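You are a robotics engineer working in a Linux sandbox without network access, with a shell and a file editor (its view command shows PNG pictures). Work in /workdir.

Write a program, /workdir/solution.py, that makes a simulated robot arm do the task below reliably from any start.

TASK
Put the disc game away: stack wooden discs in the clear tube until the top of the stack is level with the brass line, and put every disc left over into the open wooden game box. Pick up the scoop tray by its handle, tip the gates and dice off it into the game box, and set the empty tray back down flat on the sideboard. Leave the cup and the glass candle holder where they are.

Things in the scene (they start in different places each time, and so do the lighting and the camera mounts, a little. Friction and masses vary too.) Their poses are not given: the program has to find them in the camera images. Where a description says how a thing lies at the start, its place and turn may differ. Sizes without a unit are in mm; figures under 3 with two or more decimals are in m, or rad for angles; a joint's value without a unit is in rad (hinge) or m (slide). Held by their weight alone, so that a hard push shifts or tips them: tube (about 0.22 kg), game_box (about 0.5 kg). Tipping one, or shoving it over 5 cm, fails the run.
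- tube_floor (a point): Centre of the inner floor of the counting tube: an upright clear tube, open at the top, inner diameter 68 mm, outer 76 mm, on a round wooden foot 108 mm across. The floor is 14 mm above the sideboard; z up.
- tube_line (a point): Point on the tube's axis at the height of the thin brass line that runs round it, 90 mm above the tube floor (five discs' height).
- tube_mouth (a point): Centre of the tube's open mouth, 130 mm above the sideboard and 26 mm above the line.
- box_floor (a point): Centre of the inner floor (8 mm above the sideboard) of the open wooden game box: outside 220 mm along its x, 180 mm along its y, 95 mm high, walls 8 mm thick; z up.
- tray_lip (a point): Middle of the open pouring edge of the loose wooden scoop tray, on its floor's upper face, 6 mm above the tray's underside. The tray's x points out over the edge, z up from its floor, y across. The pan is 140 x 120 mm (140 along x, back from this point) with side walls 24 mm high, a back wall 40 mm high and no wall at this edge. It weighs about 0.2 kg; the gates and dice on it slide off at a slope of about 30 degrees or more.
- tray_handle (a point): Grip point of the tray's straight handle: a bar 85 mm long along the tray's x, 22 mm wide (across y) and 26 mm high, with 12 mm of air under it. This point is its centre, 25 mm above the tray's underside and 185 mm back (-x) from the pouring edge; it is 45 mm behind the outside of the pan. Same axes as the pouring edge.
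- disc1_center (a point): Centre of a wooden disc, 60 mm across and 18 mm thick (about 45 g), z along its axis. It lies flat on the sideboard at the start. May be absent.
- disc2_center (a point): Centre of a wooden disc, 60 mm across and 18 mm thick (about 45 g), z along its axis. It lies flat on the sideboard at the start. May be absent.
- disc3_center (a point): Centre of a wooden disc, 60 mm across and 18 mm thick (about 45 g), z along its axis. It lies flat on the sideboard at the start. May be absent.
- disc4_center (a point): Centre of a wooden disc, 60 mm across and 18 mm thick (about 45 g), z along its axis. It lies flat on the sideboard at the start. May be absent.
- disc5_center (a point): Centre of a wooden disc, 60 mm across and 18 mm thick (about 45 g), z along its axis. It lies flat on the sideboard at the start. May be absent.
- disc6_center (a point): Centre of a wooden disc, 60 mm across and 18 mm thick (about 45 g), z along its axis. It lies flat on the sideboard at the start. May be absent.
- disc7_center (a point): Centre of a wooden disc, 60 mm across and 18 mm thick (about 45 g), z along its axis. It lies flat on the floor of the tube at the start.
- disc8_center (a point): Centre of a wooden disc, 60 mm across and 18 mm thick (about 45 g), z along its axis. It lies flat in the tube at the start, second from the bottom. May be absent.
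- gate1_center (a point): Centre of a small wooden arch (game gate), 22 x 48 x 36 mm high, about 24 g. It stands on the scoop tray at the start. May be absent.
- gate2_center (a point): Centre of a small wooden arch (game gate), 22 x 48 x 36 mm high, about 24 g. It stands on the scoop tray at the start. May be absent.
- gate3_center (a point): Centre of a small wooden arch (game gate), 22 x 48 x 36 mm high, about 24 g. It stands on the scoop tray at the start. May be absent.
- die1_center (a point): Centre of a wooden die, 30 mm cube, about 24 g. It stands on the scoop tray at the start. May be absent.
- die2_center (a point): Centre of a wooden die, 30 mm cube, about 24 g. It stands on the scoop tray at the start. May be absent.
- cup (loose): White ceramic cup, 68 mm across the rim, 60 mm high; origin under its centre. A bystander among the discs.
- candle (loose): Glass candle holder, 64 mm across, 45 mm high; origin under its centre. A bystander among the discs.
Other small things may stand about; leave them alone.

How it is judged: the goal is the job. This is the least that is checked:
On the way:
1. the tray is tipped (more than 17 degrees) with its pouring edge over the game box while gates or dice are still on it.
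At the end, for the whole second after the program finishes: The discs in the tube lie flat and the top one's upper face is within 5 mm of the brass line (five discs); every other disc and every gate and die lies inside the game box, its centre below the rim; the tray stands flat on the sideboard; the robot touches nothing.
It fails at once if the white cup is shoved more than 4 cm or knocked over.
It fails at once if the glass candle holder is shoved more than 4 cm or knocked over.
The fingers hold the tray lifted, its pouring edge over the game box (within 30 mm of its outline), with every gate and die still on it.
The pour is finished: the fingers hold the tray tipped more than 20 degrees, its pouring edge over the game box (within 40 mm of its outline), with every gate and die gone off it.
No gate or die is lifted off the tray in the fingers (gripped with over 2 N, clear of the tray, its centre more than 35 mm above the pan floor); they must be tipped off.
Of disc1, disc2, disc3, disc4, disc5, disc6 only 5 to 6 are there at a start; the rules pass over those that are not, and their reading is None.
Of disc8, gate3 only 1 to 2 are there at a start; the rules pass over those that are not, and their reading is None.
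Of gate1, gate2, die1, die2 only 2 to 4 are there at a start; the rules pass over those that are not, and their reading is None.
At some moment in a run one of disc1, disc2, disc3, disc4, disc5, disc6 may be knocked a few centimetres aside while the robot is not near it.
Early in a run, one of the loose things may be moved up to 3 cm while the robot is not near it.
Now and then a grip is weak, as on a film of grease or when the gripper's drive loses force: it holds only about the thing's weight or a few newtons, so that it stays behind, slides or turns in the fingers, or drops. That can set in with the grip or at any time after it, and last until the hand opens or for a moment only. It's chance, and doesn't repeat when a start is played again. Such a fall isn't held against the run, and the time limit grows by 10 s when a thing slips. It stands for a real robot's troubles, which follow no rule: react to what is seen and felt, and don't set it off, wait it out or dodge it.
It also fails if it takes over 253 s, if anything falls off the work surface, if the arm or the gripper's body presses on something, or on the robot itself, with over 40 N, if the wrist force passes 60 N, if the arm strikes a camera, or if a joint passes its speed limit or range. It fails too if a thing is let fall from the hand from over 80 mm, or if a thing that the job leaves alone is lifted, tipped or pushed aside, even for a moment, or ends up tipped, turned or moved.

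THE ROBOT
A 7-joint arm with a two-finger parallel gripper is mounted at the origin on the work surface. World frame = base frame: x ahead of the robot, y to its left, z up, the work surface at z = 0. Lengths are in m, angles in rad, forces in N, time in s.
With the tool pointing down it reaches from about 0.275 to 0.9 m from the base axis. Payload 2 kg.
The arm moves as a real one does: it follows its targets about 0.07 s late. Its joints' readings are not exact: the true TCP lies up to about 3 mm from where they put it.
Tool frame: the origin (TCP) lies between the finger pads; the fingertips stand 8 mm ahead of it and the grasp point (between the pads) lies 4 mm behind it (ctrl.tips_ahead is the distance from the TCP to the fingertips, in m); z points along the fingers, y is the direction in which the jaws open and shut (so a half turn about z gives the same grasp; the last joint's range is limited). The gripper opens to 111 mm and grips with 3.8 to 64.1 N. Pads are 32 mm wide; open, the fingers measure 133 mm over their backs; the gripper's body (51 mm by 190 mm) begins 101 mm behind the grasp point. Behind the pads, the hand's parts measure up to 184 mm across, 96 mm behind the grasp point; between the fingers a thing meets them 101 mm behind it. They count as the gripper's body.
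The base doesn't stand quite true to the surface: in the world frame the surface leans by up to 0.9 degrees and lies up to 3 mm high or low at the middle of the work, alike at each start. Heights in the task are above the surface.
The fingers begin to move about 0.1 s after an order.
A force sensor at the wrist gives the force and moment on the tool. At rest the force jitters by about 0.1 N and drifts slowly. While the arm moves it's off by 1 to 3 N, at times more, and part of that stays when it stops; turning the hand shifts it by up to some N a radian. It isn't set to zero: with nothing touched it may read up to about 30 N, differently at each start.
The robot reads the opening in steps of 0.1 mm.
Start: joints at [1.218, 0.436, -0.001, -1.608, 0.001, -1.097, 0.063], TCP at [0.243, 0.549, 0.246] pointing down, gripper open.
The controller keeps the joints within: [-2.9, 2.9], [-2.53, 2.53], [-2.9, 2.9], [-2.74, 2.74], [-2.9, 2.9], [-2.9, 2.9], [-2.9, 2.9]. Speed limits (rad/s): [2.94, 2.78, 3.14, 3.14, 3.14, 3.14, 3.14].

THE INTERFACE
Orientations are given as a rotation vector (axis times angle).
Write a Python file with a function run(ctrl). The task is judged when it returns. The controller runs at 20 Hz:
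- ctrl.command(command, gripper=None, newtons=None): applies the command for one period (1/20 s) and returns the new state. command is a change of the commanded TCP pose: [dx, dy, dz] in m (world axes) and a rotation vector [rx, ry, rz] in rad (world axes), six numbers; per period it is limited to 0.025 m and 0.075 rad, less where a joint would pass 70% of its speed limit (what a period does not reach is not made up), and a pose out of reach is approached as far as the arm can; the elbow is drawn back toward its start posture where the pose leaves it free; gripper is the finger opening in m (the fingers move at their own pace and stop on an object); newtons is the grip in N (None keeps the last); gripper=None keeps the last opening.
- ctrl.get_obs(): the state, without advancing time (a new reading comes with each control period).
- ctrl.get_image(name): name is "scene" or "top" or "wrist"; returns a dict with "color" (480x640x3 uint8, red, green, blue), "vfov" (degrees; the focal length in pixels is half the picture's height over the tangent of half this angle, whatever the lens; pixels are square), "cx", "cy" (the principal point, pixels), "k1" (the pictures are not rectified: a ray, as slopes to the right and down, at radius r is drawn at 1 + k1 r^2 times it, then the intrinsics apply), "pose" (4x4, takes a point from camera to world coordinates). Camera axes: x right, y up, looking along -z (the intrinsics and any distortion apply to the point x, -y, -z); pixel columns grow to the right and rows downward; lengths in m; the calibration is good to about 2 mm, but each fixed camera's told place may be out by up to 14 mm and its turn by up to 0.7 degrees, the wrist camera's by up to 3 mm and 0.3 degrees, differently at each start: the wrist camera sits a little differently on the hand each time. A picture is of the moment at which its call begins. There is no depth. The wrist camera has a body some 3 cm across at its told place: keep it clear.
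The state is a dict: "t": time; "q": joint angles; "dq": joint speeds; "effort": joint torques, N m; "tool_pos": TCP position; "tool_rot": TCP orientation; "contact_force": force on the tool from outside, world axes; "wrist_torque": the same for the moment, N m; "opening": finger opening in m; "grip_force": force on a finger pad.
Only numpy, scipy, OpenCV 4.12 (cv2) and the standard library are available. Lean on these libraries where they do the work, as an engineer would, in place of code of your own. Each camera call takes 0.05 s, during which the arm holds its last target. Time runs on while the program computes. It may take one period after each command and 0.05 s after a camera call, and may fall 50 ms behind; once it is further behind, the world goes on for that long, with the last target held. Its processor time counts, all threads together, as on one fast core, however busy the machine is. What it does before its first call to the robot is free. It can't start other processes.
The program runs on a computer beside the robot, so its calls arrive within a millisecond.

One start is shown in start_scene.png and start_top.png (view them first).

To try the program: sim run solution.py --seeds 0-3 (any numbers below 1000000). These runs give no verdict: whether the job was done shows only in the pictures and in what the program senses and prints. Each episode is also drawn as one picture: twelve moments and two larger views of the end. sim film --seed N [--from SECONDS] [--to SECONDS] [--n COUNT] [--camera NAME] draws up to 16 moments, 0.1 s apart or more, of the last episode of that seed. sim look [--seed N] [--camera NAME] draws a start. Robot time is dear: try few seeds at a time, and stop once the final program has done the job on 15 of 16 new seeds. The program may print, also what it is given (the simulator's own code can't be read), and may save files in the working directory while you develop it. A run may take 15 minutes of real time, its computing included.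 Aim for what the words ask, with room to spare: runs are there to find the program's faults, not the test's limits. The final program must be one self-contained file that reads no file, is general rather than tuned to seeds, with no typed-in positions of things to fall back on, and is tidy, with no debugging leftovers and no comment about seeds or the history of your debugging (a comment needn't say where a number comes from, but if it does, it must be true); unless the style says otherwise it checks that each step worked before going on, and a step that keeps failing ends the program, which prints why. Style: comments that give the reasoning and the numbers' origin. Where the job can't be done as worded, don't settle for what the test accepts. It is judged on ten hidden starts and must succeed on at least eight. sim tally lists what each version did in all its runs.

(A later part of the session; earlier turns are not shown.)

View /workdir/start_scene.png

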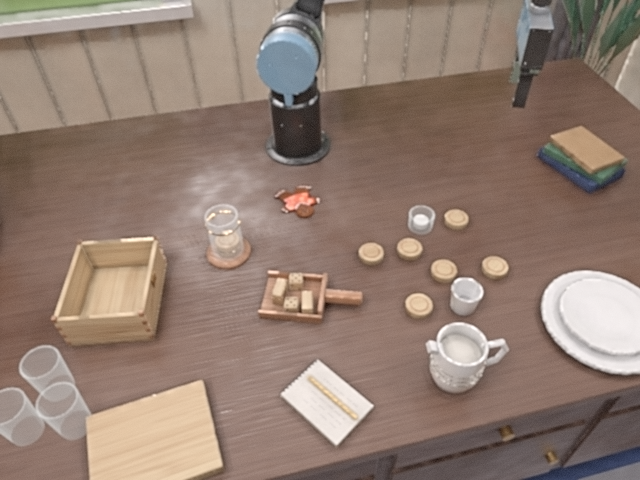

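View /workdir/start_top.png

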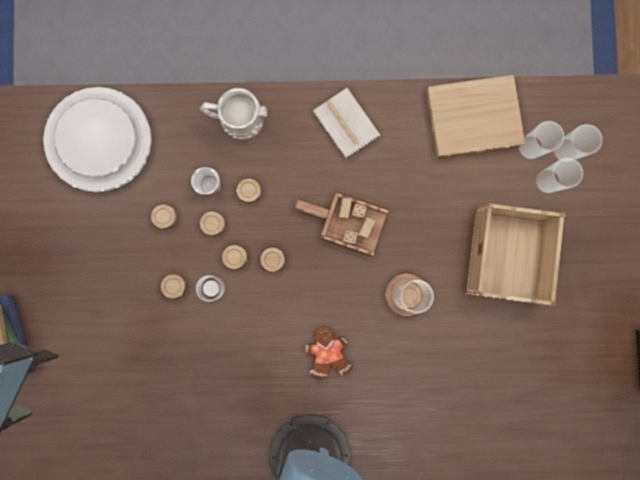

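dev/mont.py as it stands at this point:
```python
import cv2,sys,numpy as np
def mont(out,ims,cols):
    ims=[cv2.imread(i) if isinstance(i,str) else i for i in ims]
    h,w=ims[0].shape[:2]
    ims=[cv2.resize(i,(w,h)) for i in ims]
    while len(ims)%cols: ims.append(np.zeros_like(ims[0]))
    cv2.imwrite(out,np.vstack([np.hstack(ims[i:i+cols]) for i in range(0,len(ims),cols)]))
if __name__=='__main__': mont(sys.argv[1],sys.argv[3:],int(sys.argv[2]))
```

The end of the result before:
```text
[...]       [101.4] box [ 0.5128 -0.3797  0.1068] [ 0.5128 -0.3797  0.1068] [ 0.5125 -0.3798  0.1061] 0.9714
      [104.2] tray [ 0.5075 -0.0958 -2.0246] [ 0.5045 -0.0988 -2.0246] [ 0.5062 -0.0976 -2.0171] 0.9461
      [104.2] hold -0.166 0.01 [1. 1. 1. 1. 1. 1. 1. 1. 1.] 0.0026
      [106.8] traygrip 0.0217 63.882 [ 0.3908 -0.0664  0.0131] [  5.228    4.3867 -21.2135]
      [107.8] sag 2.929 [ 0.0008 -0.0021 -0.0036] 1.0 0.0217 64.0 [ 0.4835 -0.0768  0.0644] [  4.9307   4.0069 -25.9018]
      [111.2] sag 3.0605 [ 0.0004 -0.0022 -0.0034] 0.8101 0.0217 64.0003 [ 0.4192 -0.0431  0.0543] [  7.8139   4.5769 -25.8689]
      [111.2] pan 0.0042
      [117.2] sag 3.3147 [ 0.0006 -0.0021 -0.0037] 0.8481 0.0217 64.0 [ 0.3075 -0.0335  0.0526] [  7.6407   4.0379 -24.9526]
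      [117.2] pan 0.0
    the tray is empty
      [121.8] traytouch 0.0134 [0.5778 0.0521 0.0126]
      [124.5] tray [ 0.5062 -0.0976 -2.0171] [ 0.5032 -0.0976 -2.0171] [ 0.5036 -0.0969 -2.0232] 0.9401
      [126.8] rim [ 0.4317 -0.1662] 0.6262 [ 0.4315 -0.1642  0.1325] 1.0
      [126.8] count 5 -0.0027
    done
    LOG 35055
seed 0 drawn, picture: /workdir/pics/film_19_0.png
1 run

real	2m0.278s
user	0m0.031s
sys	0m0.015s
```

View /workdir/pics/film_19_0.png

```bash
cd /workdir/dev; cat > show.py <<'E'
import pickle,sys;from mont import *
ims,obs=pickle.load(open(f'w/{sys.argv[1]}.pkl','rb'))
ts=[float(x) for x in sys.argv[2:]]
out=[]
for t in ts:
    n,i,o=min(ims,key=lambda a:abs(a[2]['t']-t));im=i['color'][...,::-1].copy();cv2.putText(im,'%s %.1f'%(n,o['t']),(5,470),0,.8,(0,255,0),2);out.append(im)
mont('m.png',out,min(3,len(out)))
E
python3 show.py 35055 10.6 16.4 50.1 55.6 101.4 107.8 111.2 117.2 126.8
python3 - <<'E'
import pickle,numpy as np
np.set_printoptions(precision=2,suppress=True,linewidth=200)
ims,obs=pickle.load(open('w/35055.pkl','rb'))
for o in obs:
    if 11.7<o['t']<13 or 18.9<o['t']<20: print(round(o['t'],2),o['tool_pos']*1e3,o['contact_force'])
E
```

View /workdir/dev/m.png

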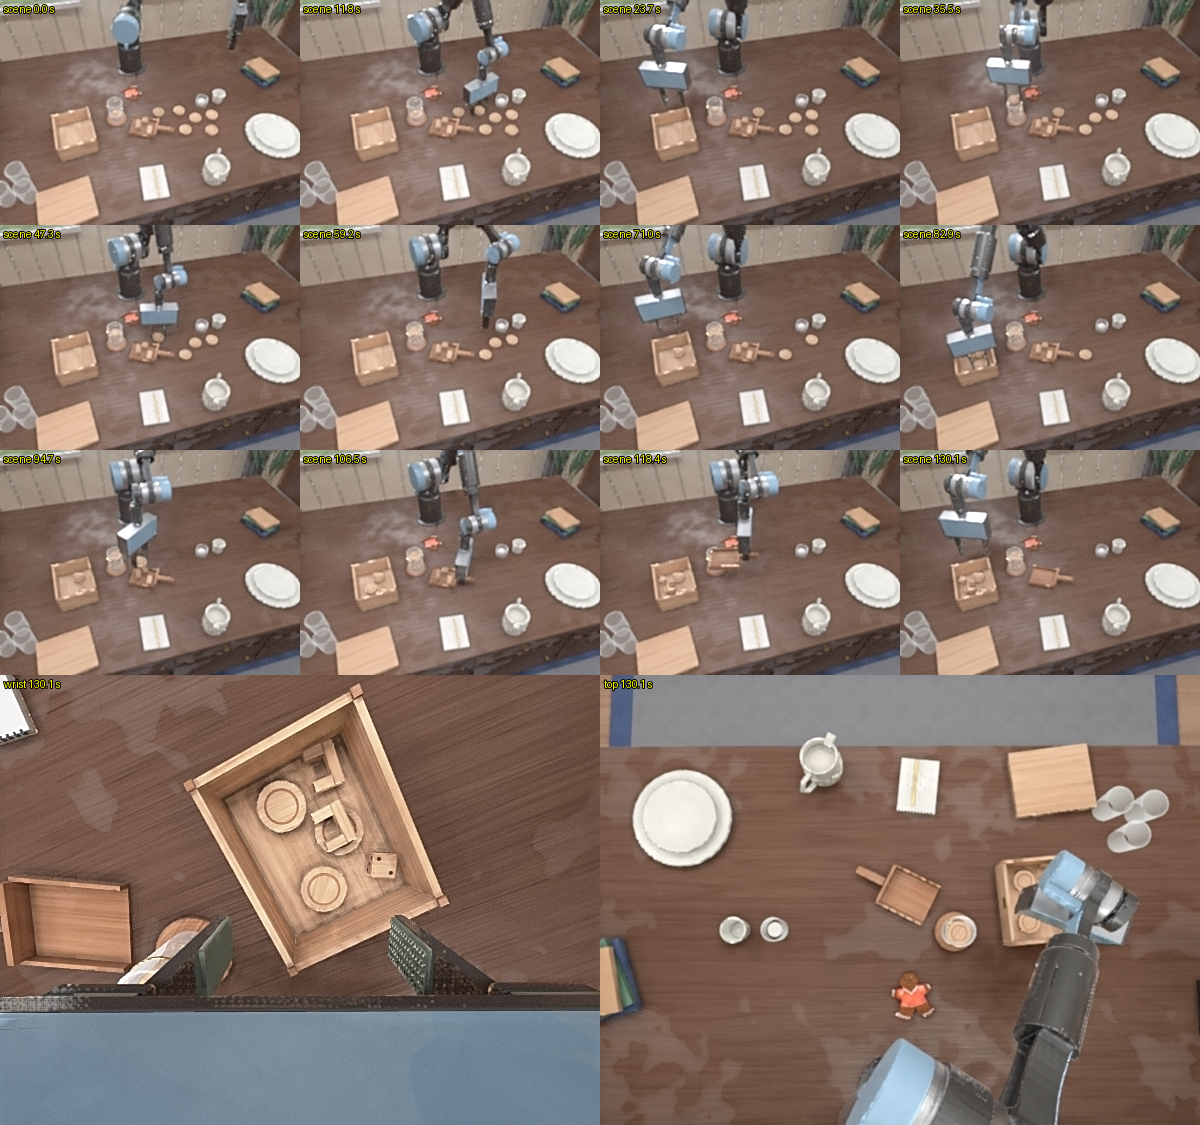

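```text
11.74 [464.77 176.29  11.81] [ 10.27  11.39 -22.97]
11.79 [464.77 176.33  12.04] [ 10.2   11.65 -23.11]
11.84 [464.87 176.41  12.24] [ 10.08  11.56 -22.83]
11.89 [465.04 176.52  12.37] [ 10.56  11.44 -23.22]
11.94 [465.26 176.64  12.48] [ 10.52  11.83 -23.04]
11.99 [465.62 176.81  12.52] [ 10.43  11.84 -22.78]
12.04 [465.93 176.93  12.28] [ 10.28  11.68 -22.89]
12.09 [466.01 176.96  11.68] [ 10.7   11.89 -22.92]
12.14 [465.91 176.91  10.86] [ 10.53  11.7  -23.11]
12.19 [465.73 176.81   9.94] [ 10.26  11.54 -23.01]
12.24 [465.58 176.74   9.05] [ 10.33  12.02 -23.15]
12.29 [465.48 176.68   8.24] [ 10.12  11.91 -23.1 ]
12.34 [465.44 176.65   7.53] [ 10.04  12.41 -19.83]
12.39 [465.48 176.63   7.38] [ 4.97 14.87  4.3 ]
12.44 [465.48 176.65   7.47] [  7.74  12.72 -13.31]
12.49 [465.51 176.67   7.7 ] [ 10.07  12.24 -23.01]
12.54 [465.36 176.61   8.38] [ 10.37  12.21 -23.06]
12.59 [465.05 176.47   9.53] [  9.96  12.14 -23.17]
12.64 [465.04 176.44  11.03] [  9.88  11.99 -22.93]
12.69 [465.25 176.51  12.67] [  9.99  11.49 -23.16]
12.74 [465.47 176.61  14.32] [ 10.15  11.52 -22.64]
12.79 [465.62 176.68  15.86] [  9.99  12.17 -23.02]
12.84 [465.71 176.75  17.23] [  9.92  11.83 -22.54]
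12.89 [465.95 176.86  18.06] [ 10.12  11.63 -22.75]
12.94 [466.05 176.93  18.24] [ 10.37  11.74 -23.09]
12.99 [466.   176.95  18.28] [ 10.32  11.57 -22.83]
18.94 [ 433.49 -161.19  149.51] [ 11.34   8.28 -23.23]
18.99 [ 433.5  -161.19  148.76] [ 11.12   7.88 -23.51]
19.04 [ 433.49 -161.2   148.01] [ 10.86   8.07 -23.37]
19.09 [ 433.49 -161.2   147.26] [ 10.94   7.92 -23.62]
19.14 [ 433.49 -161.2   146.51] [ 10.88   8.01 -23.3 ]
19.19 [ 433.49 -161.19  145.75] [ 10.79   8.42 -23.18]
19.24 [ 433.5  -161.19  145.01] [ 10.63   8.46 -23.27]
19.29 [ 433.49 -161.2   144.26] [ 10.83   8.14 -23.47]
19.34 [ 433.49 -161.2   143.51] [ 11.     8.19 -23.94]
19.39 [ 433.49 -161.2   142.76] [ 10.99   8.36 -23.59]
19.44 [ 433.49 -161.2   142.01] [ 10.94   8.53 -23.55]
19.49 [ 433.5  -161.42  141.71] [ 8.93 11.86  3.22]
19.54 [ 433.5  -161.64  141.68] [ 7.85 12.64  6.24]
19.59 [ 433.5  -161.63  141.78] [ 9.26 11.62 -5.79]
19.64 [ 433.59 -161.41  141.89] [  9.21  10.46 -15.77]
19.69 [ 433.55 -161.27  141.9 ] [ 10.11   9.15 -19.08]
19.74 [ 433.54 -161.25  141.91] [ 10.22   8.82 -21.15]
19.79 [ 433.53 -161.25  141.92] [ 10.77   8.78 -21.85]
19.84 [ 433.75 -161.08  142.03] [ 11.62  11.24 -16.68]
19.89 [ 433.92 -161.03  142.2 ] [ 10.99  10.01 -19.7 ]
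19.94 [ 433.87 -161.11  142.28] [ 11.04   8.27 -23.01]
19.99 [ 433.6  -161.25  142.27] [ 11.29   8.34 -22.85]
```

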